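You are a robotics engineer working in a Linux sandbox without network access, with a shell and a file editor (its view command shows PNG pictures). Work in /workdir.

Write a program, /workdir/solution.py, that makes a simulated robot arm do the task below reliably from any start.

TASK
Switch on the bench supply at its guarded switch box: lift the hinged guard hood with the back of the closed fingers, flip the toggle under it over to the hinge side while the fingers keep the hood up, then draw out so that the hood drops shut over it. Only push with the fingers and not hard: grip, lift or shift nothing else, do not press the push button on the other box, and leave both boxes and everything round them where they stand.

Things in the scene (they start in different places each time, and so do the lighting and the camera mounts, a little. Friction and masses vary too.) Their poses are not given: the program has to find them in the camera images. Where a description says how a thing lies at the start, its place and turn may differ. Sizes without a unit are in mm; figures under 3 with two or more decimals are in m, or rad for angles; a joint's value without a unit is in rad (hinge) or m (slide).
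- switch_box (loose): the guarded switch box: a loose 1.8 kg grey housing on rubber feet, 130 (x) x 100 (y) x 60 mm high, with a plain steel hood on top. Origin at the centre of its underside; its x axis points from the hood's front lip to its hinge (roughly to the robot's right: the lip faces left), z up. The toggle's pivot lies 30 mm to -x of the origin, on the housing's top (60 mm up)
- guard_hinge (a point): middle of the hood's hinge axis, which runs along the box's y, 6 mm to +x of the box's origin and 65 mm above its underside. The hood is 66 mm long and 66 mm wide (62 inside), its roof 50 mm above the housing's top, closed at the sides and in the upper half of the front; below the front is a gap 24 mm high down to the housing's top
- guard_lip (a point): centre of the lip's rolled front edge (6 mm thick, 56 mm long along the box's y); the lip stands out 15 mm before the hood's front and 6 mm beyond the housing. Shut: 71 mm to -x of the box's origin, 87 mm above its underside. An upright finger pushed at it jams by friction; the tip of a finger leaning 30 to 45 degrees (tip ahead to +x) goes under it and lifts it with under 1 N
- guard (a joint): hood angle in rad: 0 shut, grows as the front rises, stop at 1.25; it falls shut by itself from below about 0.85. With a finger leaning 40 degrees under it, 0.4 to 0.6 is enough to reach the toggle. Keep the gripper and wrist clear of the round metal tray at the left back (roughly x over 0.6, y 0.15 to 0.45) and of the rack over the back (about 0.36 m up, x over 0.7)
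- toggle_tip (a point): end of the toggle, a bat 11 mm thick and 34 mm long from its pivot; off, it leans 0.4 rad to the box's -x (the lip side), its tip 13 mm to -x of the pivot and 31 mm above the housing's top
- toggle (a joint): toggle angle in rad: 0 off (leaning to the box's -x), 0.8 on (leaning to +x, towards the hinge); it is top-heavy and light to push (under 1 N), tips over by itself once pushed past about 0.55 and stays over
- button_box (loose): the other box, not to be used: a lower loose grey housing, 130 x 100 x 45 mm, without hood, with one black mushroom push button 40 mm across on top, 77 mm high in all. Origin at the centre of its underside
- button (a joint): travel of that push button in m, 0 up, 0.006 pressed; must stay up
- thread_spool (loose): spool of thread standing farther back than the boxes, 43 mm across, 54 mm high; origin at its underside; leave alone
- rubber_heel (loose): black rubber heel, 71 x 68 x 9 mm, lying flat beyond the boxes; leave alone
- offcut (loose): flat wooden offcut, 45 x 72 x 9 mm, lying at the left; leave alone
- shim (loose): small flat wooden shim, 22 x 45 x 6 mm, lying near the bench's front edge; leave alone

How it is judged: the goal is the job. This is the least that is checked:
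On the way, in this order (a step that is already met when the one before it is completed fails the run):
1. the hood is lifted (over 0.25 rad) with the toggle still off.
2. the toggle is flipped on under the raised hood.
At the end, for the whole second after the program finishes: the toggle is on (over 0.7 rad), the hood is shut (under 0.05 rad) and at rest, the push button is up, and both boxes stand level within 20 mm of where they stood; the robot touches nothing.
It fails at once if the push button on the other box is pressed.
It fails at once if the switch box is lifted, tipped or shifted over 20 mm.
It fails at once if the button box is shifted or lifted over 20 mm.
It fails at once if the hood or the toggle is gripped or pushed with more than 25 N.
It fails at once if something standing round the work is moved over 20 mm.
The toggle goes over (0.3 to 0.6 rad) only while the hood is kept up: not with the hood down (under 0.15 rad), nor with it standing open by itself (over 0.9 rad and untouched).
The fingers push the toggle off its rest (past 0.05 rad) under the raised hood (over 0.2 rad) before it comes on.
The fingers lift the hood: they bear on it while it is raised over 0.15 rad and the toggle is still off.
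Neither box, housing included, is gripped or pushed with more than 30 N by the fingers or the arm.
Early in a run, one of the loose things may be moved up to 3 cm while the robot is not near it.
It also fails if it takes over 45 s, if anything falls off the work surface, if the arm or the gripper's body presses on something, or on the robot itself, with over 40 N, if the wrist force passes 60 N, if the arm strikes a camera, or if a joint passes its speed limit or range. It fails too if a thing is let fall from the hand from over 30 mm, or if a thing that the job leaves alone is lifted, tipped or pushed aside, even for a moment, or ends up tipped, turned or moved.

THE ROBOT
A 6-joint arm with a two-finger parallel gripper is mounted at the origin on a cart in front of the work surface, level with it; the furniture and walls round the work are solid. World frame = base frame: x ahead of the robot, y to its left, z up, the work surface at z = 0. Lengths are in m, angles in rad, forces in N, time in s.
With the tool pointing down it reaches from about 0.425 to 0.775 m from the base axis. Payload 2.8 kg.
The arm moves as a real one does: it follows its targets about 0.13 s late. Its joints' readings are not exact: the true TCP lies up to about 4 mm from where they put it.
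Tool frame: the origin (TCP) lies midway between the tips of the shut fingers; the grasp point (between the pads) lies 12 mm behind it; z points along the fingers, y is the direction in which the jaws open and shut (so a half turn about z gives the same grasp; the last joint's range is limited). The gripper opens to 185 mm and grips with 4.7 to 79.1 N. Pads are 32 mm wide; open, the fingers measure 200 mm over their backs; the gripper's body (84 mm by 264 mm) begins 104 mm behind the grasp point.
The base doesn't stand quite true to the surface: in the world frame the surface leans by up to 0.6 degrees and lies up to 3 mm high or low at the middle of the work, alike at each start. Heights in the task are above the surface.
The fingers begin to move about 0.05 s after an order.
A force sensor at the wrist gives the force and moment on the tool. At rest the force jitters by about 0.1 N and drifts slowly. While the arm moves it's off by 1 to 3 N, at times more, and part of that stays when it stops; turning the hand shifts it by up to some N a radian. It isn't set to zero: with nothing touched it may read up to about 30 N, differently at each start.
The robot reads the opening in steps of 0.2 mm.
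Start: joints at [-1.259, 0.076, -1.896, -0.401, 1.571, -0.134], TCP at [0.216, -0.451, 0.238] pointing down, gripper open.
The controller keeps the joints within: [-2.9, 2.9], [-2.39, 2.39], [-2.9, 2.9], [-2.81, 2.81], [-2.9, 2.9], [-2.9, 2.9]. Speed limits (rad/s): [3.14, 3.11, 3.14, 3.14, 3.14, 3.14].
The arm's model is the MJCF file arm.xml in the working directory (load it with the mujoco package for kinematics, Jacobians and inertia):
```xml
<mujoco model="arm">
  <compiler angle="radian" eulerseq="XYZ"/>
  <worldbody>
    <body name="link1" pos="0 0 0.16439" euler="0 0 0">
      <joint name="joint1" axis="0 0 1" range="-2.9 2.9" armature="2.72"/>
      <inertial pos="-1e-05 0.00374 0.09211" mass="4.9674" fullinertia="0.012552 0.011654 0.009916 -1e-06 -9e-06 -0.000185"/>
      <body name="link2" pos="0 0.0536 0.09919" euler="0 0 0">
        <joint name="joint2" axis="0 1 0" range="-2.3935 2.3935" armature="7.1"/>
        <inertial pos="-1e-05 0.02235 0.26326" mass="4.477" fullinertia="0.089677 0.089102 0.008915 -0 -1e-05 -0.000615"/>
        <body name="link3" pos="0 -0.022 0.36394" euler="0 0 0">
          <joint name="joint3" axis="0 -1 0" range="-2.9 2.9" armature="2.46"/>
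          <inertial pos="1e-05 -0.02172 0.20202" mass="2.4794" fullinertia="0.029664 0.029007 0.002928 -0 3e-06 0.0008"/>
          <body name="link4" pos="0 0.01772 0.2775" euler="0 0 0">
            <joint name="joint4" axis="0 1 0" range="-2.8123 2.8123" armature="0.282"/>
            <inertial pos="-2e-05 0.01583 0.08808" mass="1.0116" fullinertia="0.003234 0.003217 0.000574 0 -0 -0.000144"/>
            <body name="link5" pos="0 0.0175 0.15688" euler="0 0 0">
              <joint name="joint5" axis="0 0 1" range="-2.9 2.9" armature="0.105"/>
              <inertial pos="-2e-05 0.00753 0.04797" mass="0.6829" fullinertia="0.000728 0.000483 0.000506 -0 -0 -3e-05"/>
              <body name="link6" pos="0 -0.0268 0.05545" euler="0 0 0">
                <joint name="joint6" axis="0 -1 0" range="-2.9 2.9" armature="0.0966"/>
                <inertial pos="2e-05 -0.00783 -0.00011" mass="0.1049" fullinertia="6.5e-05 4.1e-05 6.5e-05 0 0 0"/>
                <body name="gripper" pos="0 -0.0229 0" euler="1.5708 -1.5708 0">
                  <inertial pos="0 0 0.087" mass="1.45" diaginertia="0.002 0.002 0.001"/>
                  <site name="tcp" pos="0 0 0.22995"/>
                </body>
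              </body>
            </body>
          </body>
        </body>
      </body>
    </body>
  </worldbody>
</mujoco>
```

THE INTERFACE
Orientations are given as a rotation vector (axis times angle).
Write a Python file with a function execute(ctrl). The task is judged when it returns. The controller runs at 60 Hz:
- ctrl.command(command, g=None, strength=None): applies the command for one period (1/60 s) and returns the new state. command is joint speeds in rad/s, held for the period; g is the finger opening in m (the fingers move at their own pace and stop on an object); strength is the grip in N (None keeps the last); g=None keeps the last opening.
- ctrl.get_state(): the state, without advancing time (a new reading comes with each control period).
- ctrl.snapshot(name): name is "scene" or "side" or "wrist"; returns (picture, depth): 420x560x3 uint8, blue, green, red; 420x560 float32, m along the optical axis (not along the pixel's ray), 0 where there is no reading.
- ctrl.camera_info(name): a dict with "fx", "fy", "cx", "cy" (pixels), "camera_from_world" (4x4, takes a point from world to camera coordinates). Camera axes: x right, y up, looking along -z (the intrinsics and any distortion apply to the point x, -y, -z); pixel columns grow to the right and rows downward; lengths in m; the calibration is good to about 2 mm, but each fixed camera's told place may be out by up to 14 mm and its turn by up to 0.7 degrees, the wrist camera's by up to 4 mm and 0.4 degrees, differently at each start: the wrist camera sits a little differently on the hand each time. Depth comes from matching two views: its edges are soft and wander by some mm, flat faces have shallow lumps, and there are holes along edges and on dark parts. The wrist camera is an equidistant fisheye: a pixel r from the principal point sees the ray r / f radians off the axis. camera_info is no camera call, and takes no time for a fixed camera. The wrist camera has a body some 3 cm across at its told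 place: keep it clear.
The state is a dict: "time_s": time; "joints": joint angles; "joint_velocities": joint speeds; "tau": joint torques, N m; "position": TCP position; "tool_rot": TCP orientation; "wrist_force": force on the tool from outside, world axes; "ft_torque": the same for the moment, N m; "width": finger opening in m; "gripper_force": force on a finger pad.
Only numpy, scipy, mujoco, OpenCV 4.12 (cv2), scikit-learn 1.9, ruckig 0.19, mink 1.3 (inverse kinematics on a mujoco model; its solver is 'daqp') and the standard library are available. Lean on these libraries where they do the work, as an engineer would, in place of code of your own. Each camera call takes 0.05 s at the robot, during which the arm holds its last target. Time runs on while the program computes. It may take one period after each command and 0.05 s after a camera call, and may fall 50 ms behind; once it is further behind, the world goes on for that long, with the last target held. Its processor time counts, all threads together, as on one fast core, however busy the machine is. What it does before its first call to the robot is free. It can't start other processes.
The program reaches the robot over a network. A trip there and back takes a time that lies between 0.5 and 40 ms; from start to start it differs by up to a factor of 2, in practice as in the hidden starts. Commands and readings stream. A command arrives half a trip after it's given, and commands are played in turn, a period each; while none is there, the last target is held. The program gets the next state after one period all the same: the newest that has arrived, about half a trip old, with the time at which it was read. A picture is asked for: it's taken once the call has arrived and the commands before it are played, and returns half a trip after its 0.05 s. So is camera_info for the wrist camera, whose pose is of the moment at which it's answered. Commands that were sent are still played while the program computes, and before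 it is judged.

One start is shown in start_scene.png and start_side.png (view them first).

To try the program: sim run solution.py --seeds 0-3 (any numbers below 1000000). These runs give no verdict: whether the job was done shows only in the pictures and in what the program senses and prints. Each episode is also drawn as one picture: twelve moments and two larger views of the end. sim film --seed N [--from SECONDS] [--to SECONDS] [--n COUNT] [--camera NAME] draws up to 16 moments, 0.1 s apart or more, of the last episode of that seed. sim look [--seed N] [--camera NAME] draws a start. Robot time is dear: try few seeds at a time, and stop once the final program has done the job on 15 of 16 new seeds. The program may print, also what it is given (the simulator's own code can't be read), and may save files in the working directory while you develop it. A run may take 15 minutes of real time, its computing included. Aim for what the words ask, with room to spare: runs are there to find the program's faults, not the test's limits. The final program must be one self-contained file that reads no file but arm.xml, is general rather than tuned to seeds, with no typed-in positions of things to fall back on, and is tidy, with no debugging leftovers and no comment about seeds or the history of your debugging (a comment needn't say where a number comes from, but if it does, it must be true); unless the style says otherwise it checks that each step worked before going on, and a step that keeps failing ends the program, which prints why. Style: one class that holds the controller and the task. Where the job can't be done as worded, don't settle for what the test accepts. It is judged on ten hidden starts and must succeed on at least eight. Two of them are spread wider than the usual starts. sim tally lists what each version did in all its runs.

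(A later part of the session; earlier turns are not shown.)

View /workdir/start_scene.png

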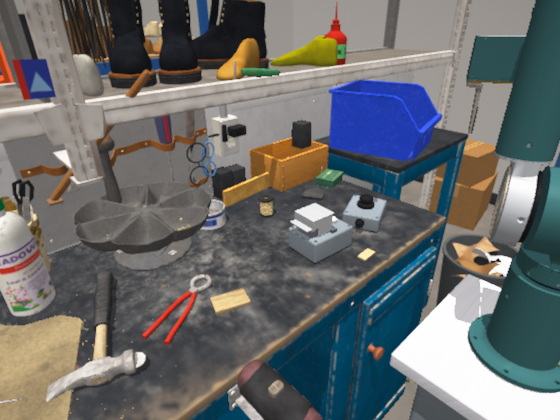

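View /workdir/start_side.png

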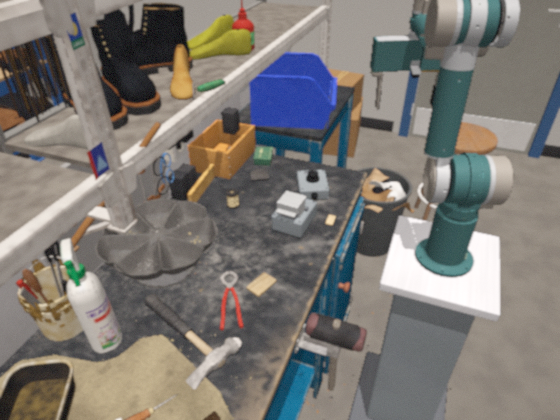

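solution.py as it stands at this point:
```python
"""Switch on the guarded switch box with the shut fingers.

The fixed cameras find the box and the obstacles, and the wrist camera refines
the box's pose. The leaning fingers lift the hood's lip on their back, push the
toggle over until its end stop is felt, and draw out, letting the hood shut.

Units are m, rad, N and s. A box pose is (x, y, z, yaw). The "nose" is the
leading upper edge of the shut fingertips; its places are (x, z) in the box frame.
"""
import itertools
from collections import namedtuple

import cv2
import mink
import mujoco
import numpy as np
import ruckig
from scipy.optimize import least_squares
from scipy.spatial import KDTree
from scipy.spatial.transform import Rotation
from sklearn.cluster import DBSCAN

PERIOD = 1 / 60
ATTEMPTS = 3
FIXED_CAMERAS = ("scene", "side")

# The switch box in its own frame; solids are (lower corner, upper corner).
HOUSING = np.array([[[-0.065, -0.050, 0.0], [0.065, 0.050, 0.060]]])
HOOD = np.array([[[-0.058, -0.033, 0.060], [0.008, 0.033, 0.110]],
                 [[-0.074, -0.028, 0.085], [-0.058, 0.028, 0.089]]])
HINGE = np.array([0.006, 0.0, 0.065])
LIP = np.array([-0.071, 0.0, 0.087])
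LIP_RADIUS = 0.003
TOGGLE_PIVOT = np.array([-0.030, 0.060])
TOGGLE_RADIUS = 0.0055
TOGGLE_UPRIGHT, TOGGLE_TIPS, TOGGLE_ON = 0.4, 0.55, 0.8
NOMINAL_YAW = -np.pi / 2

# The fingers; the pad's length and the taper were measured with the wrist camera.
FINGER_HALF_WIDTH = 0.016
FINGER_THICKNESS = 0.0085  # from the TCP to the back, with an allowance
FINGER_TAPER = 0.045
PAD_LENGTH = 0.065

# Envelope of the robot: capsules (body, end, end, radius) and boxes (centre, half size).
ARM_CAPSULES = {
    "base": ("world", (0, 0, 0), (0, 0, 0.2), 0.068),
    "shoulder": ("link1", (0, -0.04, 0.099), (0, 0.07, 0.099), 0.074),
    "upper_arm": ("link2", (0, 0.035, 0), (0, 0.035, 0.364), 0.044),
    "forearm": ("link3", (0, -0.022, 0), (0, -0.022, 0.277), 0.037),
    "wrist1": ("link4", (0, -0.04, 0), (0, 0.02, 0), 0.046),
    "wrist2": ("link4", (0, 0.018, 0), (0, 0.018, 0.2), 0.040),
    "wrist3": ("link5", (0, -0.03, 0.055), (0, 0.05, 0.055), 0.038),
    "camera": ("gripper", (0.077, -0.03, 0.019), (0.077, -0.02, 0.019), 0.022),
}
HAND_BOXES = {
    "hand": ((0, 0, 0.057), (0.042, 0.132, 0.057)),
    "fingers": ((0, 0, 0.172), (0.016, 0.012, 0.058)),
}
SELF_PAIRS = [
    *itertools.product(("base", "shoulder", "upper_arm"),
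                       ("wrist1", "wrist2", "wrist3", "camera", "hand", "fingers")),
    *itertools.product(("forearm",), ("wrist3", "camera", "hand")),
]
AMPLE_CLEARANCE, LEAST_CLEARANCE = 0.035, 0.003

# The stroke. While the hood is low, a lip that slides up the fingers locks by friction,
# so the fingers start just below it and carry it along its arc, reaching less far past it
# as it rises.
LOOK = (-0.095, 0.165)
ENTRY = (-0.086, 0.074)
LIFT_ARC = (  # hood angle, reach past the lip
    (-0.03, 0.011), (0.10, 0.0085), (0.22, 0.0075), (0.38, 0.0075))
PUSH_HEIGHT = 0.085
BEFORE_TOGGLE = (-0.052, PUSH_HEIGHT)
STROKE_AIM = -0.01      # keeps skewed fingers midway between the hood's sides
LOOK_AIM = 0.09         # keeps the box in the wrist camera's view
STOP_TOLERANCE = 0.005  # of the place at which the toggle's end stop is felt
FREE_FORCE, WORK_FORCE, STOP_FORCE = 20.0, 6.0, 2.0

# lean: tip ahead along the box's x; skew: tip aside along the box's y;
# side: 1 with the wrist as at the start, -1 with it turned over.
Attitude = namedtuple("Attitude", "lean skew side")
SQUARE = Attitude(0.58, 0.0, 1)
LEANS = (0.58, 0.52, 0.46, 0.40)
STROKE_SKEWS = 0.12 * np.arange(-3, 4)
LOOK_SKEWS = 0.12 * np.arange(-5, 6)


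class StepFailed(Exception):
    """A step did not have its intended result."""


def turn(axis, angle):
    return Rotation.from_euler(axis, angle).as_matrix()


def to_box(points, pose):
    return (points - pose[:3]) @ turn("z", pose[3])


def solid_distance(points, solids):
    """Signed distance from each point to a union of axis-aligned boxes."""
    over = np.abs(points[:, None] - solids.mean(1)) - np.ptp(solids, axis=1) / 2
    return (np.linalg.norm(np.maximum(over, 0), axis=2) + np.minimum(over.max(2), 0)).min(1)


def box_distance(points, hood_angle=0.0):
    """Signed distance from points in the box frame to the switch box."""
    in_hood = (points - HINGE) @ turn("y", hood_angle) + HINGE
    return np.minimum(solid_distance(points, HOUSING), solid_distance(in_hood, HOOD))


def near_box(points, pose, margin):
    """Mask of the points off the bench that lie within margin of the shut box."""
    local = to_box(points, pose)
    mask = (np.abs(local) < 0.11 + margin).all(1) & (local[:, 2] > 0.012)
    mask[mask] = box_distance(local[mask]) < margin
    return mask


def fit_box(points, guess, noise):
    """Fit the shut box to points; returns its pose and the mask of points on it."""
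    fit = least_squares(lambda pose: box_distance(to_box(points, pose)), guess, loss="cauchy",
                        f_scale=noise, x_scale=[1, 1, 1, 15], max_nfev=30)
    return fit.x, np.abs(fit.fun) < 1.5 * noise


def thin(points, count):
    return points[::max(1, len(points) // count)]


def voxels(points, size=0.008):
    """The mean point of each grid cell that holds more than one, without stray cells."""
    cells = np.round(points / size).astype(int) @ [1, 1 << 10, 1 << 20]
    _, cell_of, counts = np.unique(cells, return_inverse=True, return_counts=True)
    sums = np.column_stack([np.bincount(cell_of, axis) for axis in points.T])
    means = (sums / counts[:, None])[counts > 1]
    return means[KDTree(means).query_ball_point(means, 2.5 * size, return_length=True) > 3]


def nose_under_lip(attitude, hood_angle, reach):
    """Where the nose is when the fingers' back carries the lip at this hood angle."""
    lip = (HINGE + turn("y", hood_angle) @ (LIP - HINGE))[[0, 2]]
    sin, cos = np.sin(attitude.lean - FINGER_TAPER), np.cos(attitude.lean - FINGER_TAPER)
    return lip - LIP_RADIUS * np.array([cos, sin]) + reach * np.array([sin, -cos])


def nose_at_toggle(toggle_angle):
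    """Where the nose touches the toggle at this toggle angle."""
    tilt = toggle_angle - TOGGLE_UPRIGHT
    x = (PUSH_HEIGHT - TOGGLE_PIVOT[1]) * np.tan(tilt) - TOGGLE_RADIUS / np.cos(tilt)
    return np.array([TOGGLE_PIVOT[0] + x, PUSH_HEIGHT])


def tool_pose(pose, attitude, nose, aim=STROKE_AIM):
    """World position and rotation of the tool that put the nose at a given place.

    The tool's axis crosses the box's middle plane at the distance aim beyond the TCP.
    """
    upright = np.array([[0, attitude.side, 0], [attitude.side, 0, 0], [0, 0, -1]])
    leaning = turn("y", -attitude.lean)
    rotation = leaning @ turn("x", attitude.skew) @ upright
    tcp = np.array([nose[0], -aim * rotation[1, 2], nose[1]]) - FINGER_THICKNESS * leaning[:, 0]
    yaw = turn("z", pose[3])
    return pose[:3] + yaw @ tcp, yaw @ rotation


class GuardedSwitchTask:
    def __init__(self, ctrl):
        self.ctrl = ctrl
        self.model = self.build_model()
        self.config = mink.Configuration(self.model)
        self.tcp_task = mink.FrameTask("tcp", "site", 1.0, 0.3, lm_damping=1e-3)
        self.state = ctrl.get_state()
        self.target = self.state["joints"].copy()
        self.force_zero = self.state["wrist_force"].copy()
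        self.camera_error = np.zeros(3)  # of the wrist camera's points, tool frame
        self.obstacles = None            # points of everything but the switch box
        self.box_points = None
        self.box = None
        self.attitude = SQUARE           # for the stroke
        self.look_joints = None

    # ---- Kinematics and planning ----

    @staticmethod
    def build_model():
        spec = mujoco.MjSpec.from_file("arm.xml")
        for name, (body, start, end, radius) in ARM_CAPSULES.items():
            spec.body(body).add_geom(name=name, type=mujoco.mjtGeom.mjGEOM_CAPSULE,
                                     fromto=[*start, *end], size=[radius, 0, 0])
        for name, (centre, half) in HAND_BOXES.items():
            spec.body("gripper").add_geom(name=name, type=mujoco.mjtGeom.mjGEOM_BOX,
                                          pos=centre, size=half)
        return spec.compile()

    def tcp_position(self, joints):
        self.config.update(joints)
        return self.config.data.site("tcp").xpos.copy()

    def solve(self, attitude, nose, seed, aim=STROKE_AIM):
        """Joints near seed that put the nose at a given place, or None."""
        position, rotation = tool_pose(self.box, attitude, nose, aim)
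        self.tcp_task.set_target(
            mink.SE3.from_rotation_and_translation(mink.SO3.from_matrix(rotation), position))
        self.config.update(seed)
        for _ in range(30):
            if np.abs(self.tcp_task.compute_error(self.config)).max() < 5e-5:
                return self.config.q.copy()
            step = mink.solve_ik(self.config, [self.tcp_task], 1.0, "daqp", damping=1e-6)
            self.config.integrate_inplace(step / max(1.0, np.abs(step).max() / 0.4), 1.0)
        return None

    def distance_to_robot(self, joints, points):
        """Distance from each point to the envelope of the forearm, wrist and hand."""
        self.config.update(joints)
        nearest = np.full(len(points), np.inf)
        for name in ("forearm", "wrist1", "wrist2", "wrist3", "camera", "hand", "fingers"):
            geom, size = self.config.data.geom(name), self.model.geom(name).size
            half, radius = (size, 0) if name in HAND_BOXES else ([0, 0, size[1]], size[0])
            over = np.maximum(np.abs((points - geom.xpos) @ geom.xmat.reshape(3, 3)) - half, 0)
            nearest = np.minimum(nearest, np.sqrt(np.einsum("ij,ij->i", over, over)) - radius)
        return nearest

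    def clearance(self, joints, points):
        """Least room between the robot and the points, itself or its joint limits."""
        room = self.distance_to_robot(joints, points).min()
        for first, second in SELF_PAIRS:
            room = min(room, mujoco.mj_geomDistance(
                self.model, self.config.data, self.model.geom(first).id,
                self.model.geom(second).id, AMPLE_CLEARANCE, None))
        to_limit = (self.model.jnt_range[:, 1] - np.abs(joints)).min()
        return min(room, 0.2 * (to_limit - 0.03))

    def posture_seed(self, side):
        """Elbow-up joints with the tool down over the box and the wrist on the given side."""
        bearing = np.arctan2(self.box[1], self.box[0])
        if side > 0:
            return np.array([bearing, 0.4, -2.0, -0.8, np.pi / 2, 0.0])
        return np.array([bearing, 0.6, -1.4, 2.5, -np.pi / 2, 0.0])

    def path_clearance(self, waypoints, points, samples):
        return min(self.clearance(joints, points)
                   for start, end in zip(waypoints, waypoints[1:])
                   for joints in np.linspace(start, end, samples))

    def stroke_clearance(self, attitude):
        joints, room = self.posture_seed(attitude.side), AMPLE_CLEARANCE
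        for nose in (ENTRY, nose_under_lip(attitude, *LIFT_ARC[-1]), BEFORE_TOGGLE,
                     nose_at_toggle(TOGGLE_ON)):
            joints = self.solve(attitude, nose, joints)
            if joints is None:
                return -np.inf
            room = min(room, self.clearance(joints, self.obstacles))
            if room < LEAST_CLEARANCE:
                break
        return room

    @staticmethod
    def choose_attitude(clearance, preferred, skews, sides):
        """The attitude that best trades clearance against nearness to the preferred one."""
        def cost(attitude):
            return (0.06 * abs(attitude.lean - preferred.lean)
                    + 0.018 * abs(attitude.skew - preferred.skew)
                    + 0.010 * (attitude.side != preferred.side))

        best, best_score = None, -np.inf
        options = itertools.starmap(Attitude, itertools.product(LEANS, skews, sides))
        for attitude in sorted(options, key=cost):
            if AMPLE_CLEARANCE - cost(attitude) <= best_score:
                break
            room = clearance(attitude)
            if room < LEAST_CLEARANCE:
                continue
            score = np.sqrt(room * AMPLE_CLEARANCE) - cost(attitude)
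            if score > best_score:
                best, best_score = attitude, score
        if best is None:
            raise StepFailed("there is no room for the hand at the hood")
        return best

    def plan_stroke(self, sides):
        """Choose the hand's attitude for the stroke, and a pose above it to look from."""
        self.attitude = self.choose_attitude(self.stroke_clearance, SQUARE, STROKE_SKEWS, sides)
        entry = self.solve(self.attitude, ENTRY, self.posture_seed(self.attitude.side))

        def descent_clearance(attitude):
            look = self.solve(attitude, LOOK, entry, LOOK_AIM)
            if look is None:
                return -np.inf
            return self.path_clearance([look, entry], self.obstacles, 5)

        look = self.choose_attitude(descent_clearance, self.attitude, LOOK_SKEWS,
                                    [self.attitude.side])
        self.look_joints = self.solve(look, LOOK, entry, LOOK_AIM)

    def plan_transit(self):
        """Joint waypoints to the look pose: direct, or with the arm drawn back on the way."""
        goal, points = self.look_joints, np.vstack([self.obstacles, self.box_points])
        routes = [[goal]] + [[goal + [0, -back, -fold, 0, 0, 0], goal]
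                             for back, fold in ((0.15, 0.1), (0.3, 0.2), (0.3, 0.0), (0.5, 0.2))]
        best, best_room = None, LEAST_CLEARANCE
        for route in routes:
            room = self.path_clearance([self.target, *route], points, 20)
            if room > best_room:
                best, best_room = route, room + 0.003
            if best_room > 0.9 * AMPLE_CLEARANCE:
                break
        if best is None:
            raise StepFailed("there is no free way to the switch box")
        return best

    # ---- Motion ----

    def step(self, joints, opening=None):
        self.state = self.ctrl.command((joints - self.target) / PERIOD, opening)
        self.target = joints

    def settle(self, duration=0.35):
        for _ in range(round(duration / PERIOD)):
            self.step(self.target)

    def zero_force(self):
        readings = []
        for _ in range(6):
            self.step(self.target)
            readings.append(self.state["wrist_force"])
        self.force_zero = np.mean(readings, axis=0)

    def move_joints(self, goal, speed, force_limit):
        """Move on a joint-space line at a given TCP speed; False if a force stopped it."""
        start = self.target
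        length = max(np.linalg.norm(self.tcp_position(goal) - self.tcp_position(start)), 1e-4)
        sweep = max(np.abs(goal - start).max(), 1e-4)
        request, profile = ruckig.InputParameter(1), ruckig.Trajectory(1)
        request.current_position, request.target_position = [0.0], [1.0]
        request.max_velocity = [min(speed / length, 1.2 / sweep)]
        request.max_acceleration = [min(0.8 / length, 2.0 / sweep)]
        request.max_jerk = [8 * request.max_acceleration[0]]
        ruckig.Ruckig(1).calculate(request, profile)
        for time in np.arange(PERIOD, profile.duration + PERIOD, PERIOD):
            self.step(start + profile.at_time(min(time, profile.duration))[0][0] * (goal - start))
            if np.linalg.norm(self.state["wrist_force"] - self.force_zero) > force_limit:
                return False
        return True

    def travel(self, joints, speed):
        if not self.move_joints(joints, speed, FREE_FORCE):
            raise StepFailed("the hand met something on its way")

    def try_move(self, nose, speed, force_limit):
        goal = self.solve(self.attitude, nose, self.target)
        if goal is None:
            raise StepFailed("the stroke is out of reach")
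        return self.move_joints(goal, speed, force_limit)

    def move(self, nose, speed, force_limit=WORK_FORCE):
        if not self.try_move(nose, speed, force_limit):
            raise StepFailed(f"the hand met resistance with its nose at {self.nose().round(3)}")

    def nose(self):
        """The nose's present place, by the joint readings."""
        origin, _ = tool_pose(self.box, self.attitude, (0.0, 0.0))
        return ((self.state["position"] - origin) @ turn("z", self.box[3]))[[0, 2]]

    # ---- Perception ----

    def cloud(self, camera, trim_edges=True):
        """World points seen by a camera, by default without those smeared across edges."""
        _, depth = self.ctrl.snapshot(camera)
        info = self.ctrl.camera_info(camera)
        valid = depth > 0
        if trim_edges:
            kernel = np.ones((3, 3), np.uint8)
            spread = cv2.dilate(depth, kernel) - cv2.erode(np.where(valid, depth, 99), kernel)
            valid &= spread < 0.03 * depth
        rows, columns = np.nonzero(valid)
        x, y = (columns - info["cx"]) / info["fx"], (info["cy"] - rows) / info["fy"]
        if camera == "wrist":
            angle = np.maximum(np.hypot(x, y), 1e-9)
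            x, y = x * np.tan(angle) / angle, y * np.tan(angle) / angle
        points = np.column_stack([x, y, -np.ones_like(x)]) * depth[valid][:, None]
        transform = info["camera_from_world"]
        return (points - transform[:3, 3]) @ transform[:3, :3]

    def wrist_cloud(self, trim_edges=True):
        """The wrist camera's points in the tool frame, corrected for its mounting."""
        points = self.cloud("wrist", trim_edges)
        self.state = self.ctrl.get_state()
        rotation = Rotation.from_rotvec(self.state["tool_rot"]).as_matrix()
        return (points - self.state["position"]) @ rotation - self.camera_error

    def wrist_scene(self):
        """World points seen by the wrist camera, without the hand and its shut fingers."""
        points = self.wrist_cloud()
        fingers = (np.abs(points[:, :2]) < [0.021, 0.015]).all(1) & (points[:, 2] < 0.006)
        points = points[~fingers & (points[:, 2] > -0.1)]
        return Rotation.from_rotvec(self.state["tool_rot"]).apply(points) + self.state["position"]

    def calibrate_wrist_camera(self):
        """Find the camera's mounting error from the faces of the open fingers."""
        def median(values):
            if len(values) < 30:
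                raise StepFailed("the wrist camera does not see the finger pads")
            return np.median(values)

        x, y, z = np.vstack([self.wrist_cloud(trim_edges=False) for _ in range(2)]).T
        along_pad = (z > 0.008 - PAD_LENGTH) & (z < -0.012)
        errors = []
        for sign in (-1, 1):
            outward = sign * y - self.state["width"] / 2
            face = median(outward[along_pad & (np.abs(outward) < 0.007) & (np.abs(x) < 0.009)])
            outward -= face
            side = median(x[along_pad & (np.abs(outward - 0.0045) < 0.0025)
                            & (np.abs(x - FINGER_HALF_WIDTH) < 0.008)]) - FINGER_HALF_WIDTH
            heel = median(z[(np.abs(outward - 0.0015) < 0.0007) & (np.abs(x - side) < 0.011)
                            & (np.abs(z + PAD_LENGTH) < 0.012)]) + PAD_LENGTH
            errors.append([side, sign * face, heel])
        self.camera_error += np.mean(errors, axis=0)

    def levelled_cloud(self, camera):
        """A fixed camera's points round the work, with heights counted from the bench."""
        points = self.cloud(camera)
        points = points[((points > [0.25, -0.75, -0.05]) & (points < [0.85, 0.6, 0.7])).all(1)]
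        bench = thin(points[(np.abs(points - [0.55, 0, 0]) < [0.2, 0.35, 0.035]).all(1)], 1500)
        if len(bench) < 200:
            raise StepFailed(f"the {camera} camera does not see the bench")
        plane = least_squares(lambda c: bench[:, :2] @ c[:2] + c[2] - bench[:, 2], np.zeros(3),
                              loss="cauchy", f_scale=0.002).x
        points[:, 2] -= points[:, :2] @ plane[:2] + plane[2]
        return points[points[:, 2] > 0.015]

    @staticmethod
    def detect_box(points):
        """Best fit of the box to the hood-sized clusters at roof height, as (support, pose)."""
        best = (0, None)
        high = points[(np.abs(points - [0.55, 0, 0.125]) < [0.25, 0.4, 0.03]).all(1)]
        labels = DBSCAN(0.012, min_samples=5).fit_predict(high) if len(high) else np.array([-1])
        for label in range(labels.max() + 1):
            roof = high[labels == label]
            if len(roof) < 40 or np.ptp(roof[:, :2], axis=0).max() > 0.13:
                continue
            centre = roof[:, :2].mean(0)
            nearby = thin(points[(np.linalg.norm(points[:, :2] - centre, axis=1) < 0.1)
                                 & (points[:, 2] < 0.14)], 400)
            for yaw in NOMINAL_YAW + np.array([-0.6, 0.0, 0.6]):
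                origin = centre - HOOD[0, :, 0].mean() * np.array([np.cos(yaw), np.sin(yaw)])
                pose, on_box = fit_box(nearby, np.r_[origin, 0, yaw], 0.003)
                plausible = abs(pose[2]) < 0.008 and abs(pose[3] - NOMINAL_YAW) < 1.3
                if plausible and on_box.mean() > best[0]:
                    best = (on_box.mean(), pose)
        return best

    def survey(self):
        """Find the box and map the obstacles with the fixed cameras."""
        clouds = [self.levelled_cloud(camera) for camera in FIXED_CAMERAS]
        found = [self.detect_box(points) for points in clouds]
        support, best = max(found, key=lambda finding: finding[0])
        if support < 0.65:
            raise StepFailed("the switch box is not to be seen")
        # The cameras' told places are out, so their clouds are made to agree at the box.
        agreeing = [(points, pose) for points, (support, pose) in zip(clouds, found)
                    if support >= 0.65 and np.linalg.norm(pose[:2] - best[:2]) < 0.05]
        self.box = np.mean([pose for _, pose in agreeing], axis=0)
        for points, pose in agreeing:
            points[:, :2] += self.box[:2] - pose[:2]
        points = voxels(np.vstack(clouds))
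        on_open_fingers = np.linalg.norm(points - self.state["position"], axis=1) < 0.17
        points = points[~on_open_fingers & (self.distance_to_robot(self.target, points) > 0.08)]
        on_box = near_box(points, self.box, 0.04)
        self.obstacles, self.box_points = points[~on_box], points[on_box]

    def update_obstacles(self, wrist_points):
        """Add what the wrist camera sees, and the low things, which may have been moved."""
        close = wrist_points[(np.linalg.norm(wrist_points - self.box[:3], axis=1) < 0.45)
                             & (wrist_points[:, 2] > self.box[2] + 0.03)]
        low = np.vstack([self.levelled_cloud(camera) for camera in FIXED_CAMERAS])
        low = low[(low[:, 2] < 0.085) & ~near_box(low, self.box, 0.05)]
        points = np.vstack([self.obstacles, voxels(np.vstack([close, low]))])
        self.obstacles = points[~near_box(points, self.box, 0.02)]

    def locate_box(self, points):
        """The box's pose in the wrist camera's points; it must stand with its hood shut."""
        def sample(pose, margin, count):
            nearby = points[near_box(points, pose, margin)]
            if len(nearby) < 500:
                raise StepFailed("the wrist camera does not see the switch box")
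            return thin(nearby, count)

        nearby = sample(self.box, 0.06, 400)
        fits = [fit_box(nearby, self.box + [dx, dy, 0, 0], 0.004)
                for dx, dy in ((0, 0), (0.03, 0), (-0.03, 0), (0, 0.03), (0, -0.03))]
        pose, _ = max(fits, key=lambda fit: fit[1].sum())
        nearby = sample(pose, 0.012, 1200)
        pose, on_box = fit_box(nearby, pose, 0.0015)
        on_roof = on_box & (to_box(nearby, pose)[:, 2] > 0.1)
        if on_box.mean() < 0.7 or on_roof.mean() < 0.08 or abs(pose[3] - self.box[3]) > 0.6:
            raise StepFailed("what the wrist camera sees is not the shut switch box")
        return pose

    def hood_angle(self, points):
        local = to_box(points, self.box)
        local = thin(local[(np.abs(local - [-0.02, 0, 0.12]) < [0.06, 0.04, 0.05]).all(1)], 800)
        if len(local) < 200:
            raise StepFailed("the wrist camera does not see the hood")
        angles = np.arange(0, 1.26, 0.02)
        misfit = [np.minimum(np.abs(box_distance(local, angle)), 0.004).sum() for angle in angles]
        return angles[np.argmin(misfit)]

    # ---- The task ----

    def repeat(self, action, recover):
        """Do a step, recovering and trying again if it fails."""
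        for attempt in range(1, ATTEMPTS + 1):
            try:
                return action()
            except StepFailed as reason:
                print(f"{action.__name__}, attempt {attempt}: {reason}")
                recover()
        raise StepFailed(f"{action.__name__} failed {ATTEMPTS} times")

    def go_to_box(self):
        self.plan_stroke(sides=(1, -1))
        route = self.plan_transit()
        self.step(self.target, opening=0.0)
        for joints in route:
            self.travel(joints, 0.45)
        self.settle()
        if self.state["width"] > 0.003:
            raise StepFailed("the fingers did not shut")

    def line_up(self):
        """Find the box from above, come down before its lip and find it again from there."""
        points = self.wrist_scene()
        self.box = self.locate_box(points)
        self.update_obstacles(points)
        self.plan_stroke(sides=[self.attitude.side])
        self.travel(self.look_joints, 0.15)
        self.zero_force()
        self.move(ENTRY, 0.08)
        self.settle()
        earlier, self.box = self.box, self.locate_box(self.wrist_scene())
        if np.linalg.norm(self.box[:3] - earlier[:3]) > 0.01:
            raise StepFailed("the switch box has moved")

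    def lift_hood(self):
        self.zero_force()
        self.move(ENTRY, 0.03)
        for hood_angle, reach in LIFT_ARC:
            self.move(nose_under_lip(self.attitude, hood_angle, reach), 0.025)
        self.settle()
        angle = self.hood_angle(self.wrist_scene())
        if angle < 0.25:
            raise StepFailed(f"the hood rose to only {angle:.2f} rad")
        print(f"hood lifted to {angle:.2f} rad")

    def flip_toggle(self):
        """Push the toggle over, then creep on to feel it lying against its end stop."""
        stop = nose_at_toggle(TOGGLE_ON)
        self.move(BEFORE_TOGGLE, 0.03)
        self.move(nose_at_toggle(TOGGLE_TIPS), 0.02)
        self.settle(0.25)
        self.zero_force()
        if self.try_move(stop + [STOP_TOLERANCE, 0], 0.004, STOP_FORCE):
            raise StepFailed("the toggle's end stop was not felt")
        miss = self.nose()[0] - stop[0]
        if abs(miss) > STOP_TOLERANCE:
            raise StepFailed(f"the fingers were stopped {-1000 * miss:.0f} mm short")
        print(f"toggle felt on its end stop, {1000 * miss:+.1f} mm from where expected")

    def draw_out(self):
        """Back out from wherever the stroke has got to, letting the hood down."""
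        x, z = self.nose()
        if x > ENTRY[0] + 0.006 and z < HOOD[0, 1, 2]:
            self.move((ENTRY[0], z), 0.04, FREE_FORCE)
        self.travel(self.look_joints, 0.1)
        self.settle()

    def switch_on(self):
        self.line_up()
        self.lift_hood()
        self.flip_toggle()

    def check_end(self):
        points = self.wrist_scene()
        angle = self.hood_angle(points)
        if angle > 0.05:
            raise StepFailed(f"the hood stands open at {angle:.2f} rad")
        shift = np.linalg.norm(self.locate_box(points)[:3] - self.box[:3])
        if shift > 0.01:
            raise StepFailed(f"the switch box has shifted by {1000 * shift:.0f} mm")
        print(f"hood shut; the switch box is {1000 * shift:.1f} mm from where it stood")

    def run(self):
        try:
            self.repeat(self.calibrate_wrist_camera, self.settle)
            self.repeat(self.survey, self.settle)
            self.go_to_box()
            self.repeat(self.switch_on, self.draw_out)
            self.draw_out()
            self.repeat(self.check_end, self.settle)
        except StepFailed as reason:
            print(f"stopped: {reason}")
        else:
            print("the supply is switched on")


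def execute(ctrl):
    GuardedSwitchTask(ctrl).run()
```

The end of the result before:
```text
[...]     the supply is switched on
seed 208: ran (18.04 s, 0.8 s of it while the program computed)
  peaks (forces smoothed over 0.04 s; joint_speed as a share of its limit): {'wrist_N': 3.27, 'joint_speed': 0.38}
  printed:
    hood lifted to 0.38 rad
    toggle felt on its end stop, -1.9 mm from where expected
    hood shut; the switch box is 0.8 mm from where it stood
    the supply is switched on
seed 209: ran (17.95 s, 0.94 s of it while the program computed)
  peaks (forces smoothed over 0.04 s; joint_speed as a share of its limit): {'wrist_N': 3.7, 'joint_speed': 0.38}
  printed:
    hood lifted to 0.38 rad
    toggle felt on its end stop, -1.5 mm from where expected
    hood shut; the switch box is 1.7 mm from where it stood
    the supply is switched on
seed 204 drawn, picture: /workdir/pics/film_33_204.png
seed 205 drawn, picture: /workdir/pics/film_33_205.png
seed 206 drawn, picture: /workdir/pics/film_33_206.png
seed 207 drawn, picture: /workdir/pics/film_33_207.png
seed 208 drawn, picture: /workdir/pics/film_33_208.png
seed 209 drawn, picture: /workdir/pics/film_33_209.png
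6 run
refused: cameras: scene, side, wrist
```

```bash
cd /workdir; sim film --seed 201 --from 9.9 --to 14.8 --n 2 --camera wrist; sim film --seed 205 --from 9 --to 17 --n 9 --camera wrist; python3 -c "
import cv2,glob
for f in sorted(glob.glob('pics/part*')):print(f,cv2.imread(f).shape)"
```

View /workdir/pics/part_2_201.png

View /workdir/pics/film_33_205.png

```text
picture: /workdir/pics/part_4_201.png
picture: /workdir/pics/part_5_205.png
pics/part_0_0.png (675, 1200, 3)
pics/part_1_11.png (675, 1200, 3)
pics/part_2_201.png (900, 1200, 3)
pics/part_3_201.png (900, 1200, 3)
pics/part_4_201.png (450, 1200, 3)
pics/part_5_205.png (900, 1200, 3)
```

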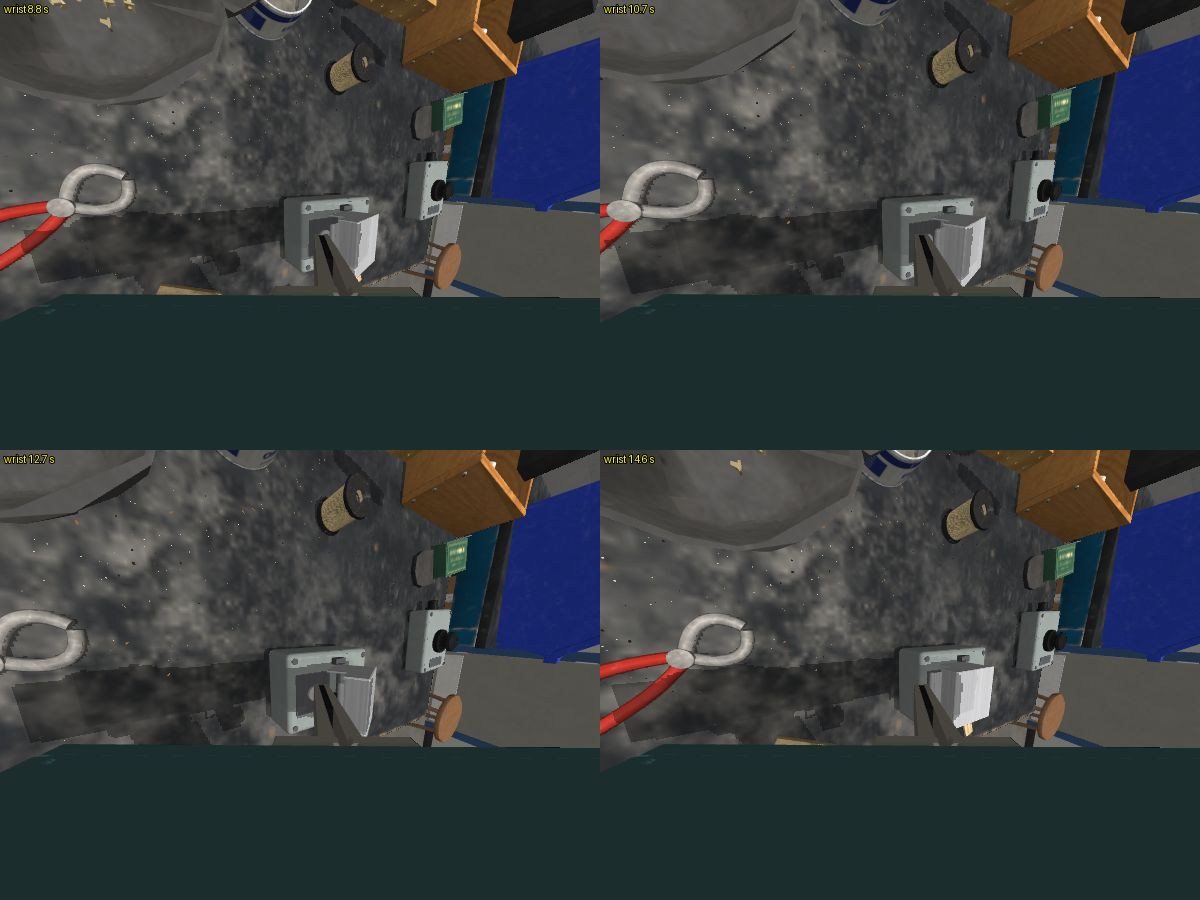

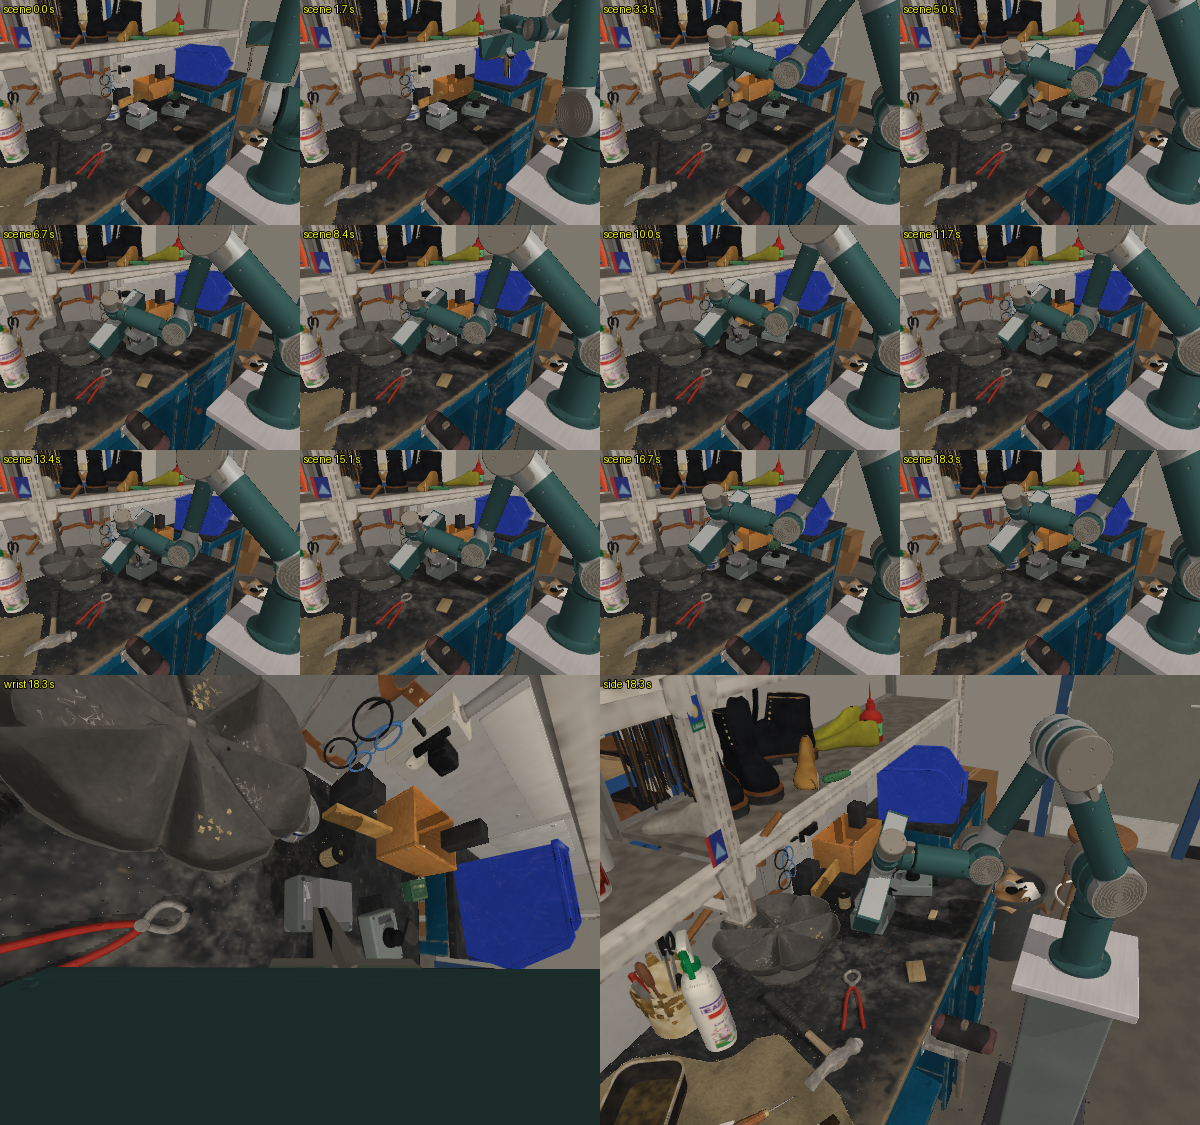

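```bash
cd /workdir; sim film --seed 201 --from 8.8 --to 9.6 --n 4 --camera wrist; sim film --seed 201 --from 13.2 --to 14.1 --n 4 --camera wrist; python3 -c "
import cv2,numpy as np
R=[]
for f in ('pics/part_6_201.png','pics/part_7_201.png'):
    a=cv2.imread(f);R.append(np.hstack([cv2.resize(cv2.convertScaleAbs(a[y+185:y+295,x+275:x+385],alpha=1.9),None,fx=4,fy=4,interpolation=cv2.INTER_CUBIC) for y in (0,450) for x in (0,600)]))
cv2.imwrite('dev/a.png',np.vstack(R))"
```

View /workdir/dev/a.png

```text
picture: /workdir/pics/part_6_201.png
picture: /workdir/pics/part_7_201.png
```

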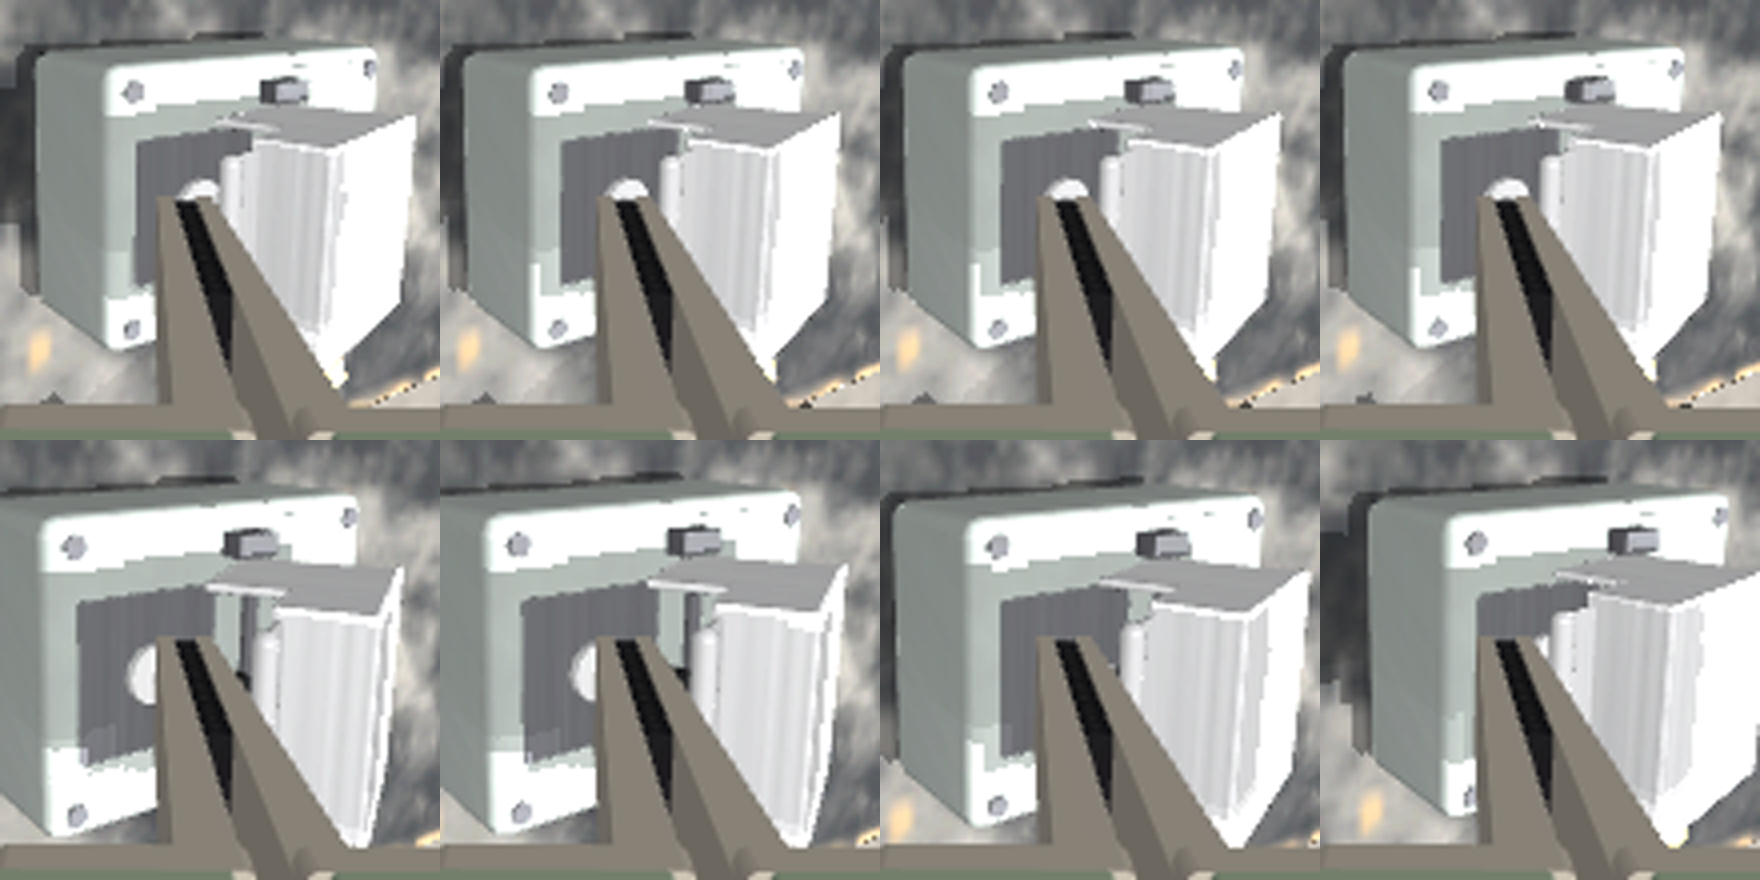

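```bash
cd /workdir; cat > dev/ed10.py <<'E'
exec(open('dev/ed.py').read().split('rep("LOOK')[0])
rep("ATTEMPTS = 3\n","ATTEMPTS = 3\nLAST_RETRY_TIME = 28.0  # a stroke begun later might not end in time\n")
rep("PAD_LENGTH = 0.065\n","PAD_LENGTH = 0.065\nNOSE_ALLOWANCE = 0.0015    # the toggle is felt about this much before the outline says\n")
rep("TOGGLE_PIVOT[0] + x, PUSH","TOGGLE_PIVOT[0] + x - NOSE_ALLOWANCE, PUSH")
rep('''                recover()
        raise StepFailed(f"{action.__name__} failed {ATTEMPTS} times")''','''                recover()
            if self.state["time_s"] > LAST_RETRY_TIME:
                raise StepFailed(f"no time is left to try {action.__name__} again")
        raise StepFailed(f"{action.__name__} failed {ATTEMPTS} times")''')
open('solution.py','w').write(s)
E
python3 dev/ed10.py; sim run solution.py --seeds 300-307 | grep -v drawn
```

```text
seed 300: ran (17.98 s, 0.78 s of it while the program computed)
  peaks (forces smoothed over 0.04 s; joint_speed as a share of its limit): {'wrist_N': 3.37, 'joint_speed': 0.38}
  printed:
    hood lifted to 0.38 rad
    toggle felt on its end stop, -0.2 mm from where expected
    hood shut; the switch box is 1.2 mm from where it stood
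    the supply is switched on
seed 301: ran (17.87 s, 0.82 s of it while the program computed)
  peaks (forces smoothed over 0.04 s; joint_speed as a share of its limit): {'wrist_N': 3.55, 'joint_speed': 0.38}
  printed:
    hood lifted to 0.38 rad
    toggle felt on its end stop, -0.1 mm from where expected
    hood shut; the switch box is 1.6 mm from where it stood
    the supply is switched on
seed 302: ran (17.88 s, 0.83 s of it while the program computed)
  peaks (forces smoothed over 0.04 s; joint_speed as a share of its limit): {'wrist_N': 3.81, 'joint_speed': 0.38}
  printed:
    hood lifted to 0.38 rad
    toggle felt on its end stop, -0.2 mm from where expected
    hood shut; the switch box is 1.3 mm from where it stood
    the supply is switched on
seed 303: ran (17.63 s, 0.8 s of it while the program computed)
  peaks (forces smoothed over 0.04 s; joint_speed as a share of its limit): {'wrist_N': 3.11, 'joint_speed': 0.38}
  printed:
    hood lifted to 0.38 rad
    toggle felt on its end stop, -0.6 mm from where expected
    hood shut; the switch box is 0.8 mm from where it stood
    the supply is switched on
seed 304: ran (17.86 s, 1.02 s of it while the program computed)
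  peaks (forces smoothed over 0.04 s; joint_speed as a share of its limit): {'wrist_N': 2.87, 'joint_speed': 0.36}
  printed:
    hood lifted to 0.38 rad
    toggle felt on its end stop, -2.7 mm from where expected
    hood shut; the switch box is 3.6 mm from where it stood
    the supply is switched on
seed 305: ran (17.87 s, 1.04 s of it while the program computed)
  peaks (forces smoothed over 0.04 s; joint_speed as a share of its limit): {'wrist_N': 2.79, 'joint_speed': 0.35}
  printed:
    hood lifted to 0.38 rad
    toggle felt on its end stop, -0.5 mm from where expected
    hood shut; the switch box is 1.5 mm from where it stood
    the supply is switched on
seed 306: ran (17.87 s, 1.07 s of it while the program computed)
  peaks (forces smoothed over 0.04 s; joint_speed as a share of its limit): {'wrist_N': 2.91, 'joint_speed': 0.38}
  printed:
    hood lifted to 0.38 rad
    toggle felt on its end stop, +0.1 mm from where expected
    hood shut; the switch box is 1.4 mm from where it stood
    the supply is switched on
seed 307: ran (18.32 s, 0.66 s of it while the program computed)
  peaks (forces smoothed over 0.04 s; joint_speed as a share of its limit): {'wrist_N': 3.08, 'joint_speed': 0.38}
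  printed:
    hood lifted to 0.38 rad
    toggle felt on its end stop, -0.0 mm from where expected
    hood shut; the switch box is 5.0 mm from where it stood
    the supply is switched on
8 run
```

```bash
cd /workdir; sim run solution.py --seeds 308-315 | grep -v drawn; ls pics | grep -E '_30[47]'; cp pics/film_*_307.png dev/a.png
```

View /workdir/dev/a.png

```text
seed 308: ran (17.42 s, 0.87 s of it while the program computed)
  peaks (forces smoothed over 0.04 s; joint_speed as a share of its limit): {'wrist_N': 3.11, 'joint_speed': 0.38}
  printed:
    hood lifted to 0.38 rad
    toggle felt on its end stop, -0.0 mm from where expected
    hood shut; the switch box is 1.0 mm from where it stood
    the supply is switched on
seed 309: ran (18.01 s, 0.62 s of it while the program computed)
  peaks (forces smoothed over 0.04 s; joint_speed as a share of its limit): {'wrist_N': 3.26, 'joint_speed': 0.38}
  printed:
    hood lifted to 0.38 rad
    toggle felt on its end stop, -0.1 mm from where expected
    hood shut; the switch box is 1.5 mm from where it stood
    the supply is switched on
seed 310: ran (18.28 s, 0.82 s of it while the program computed)
  peaks (forces smoothed over 0.04 s; joint_speed as a share of its limit): {'wrist_N': 3.28, 'joint_speed': 0.38}
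  printed:
    hood lifted to 0.38 rad
    toggle felt on its end stop, -0.4 mm from where expected
    hood shut; the switch box is 1.2 mm from where it stood
    the supply is switched on
seed 311: ran (18.62 s, 1.66 s of it while the program computed)
  peaks (forces smoothed over 0.04 s; joint_speed as a share of its limit): {'wrist_N': 2.89, 'joint_speed': 0.35}
  printed:
    hood lifted to 0.38 rad
    toggle felt on its end stop, -0.1 mm from where expected
    hood shut; the switch box is 0.9 mm from where it stood
    the supply is switched on
seed 312: ran (19.68 s, 1.75 s of it while the program computed)
  peaks (forces smoothed over 0.04 s; joint_speed as a share of its limit): {'wrist_N': 3.23, 'joint_speed': 0.33}
  printed:
    hood lifted to 0.38 rad
    toggle felt on its end stop, +0.3 mm from where expected
    hood shut; the switch box is 3.3 mm from where it stood
    the supply is switched on
seed 313: ran (17.9 s, 0.75 s of it while the program computed)
  peaks (forces smoothed over 0.04 s; joint_speed as a share of its limit): {'wrist_N': 2.83, 'joint_speed': 0.36}
  printed:
    hood lifted to 0.38 rad
    toggle felt on its end stop, +0.2 mm from where expected
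    hood shut; the switch box is 2.0 mm from where it stood
    the supply is switched on
seed 314: ran (17.64 s, 0.71 s of it while the program computed)
  peaks (forces smoothed over 0.04 s; joint_speed as a share of its limit): {'wrist_N': 3.36, 'joint_speed': 0.38}
  printed:
    hood lifted to 0.38 rad
    toggle felt on its end stop, +0.0 mm from where expected
    hood shut; the switch box is 0.7 mm from where it stood
    the supply is switched on
seed 315: ran (17.88 s, 0.92 s of it while the program computed)
  peaks (forces smoothed over 0.04 s; joint_speed as a share of its limit): {'wrist_N': 3.3, 'joint_speed': 0.38}
  printed:
    hood lifted to 0.38 rad
    toggle felt on its end stop, +0.3 mm from where expected
    hood shut; the switch box is 1.0 mm from where it stood
    the supply is switched on
8 run
film_41_304.png
film_41_307.png
```

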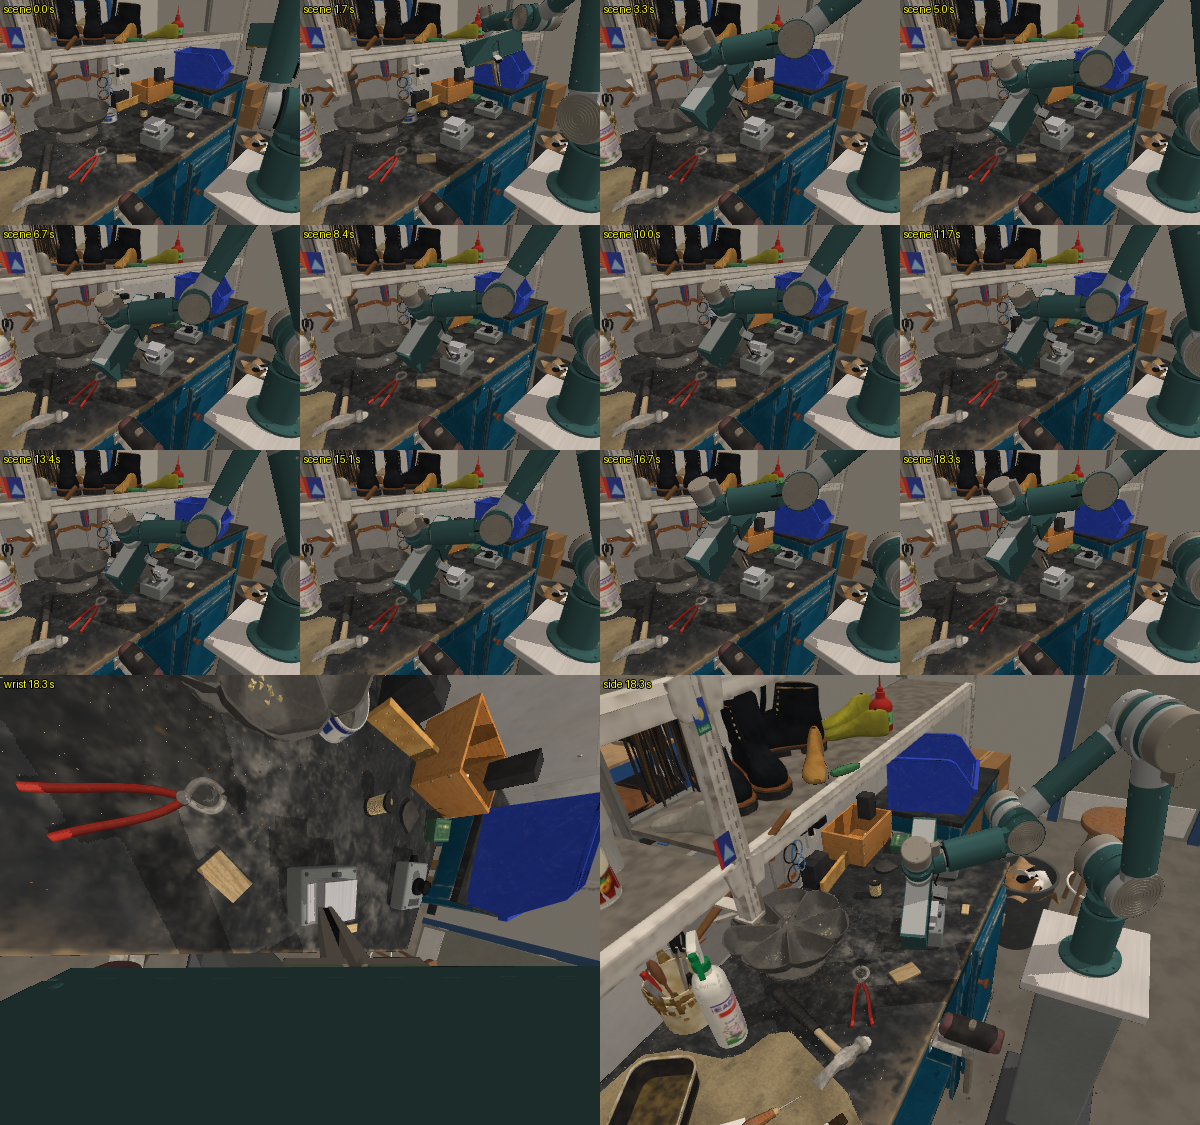

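```bash
cd /workdir; sim film --seed 307 --from 0 --to 18.3 --n 2 --camera scene; python3 -c "
import cv2,numpy as np,glob
a=cv2.imread(glob.glob('pics/part_*_307.png')[0],0).astype(np.float32)
A=a[228:305,275:352];B=a[228:305,875:952]
g=lambda x:np.hypot(cv2.Sobel(x,-1,1,0),cv2.Sobel(x,-1,0,1))
print('pixel shift',cv2.phaseCorrelate(g(A),g(B)))"; sim tally | tail -15; grep -nE "seed|debug" solution.py; awk 'length>100' solution.py
```

```text
picture: /workdir/pics/part_8_307.png
pixel shift ((-0.004507761619166217, -0.11578587384904893), 0.8410321629047394)
version 1, dev/cap.py: 7 runs, on seeds 0-3,11-12,15; peak wrist force 0 N, highest fall 0 mm, largest shift of a thing to be left alone 0 mm
version 2, dev/run2.py: 2 runs, on seeds 2-3; peak wrist force 2 N, highest fall 0 mm, largest shift of a thing to be left alone 0 mm
version 3, dev/logged.py: 2 runs, on seeds 0-1; peak wrist force 9 N, highest fall 0 mm, largest shift of a thing to be left alone 7 mm
version 4, dev/logged.py: 3 runs, on seeds 0,3,11; peak wrist force 4 N, highest fall 0 mm, largest shift of a thing to be left alone 0 mm
version 5, dev/cap3.py: 1 runs, on seeds 11; peak wrist force 0 N, highest fall 0 mm, largest shift of a thing to be left alone 0 mm
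version 6, dev/logged.py: 2 runs, on seeds 11-12; peak wrist force 5 N, highest fall 0 mm, largest shift of a thing to be left alone 0 mm
version 7, dev/logged.py: 1 runs, on seeds 3; peak wrist force 3 N, highest fall 0 mm, largest shift of a thing to be left alone 0 mm
version 8, dev/logged.py: 1 runs, on seeds 11; peak wrist force 3 N, highest fall 0 mm, largest shift of a thing to be left alone 0 mm
version 9, dev/logged.py: 4 runs, on seeds 100-103; peak wrist force 4 N, highest fall 0 mm, largest shift of a thing to be left alone 0 mm
version 10, solution.py: 10 runs, on seeds 200-209; peak wrist force 4 N, highest fall 0 mm, largest shift of a thing to be left alone 0 mm
version 11, solution.py as it stands: 16 runs, on seeds 300-315; peak wrist force 4 N, highest fall 0 mm, largest shift of a thing to be left alone 0 mm
204:    def solve(self, attitude, nose, seed, aim=STROKE_AIM):
205:        """Joints near seed that put the nose at a given place, or None."""
209:        self.config.update(seed)
238:    def posture_seed(self, side):
251:        joints, room = self.posture_seed(attitude.side), AMPLE_CLEARANCE
288:        entry = self.solve(self.attitude, ENTRY, self.posture_seed(self.attitude.side))
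```

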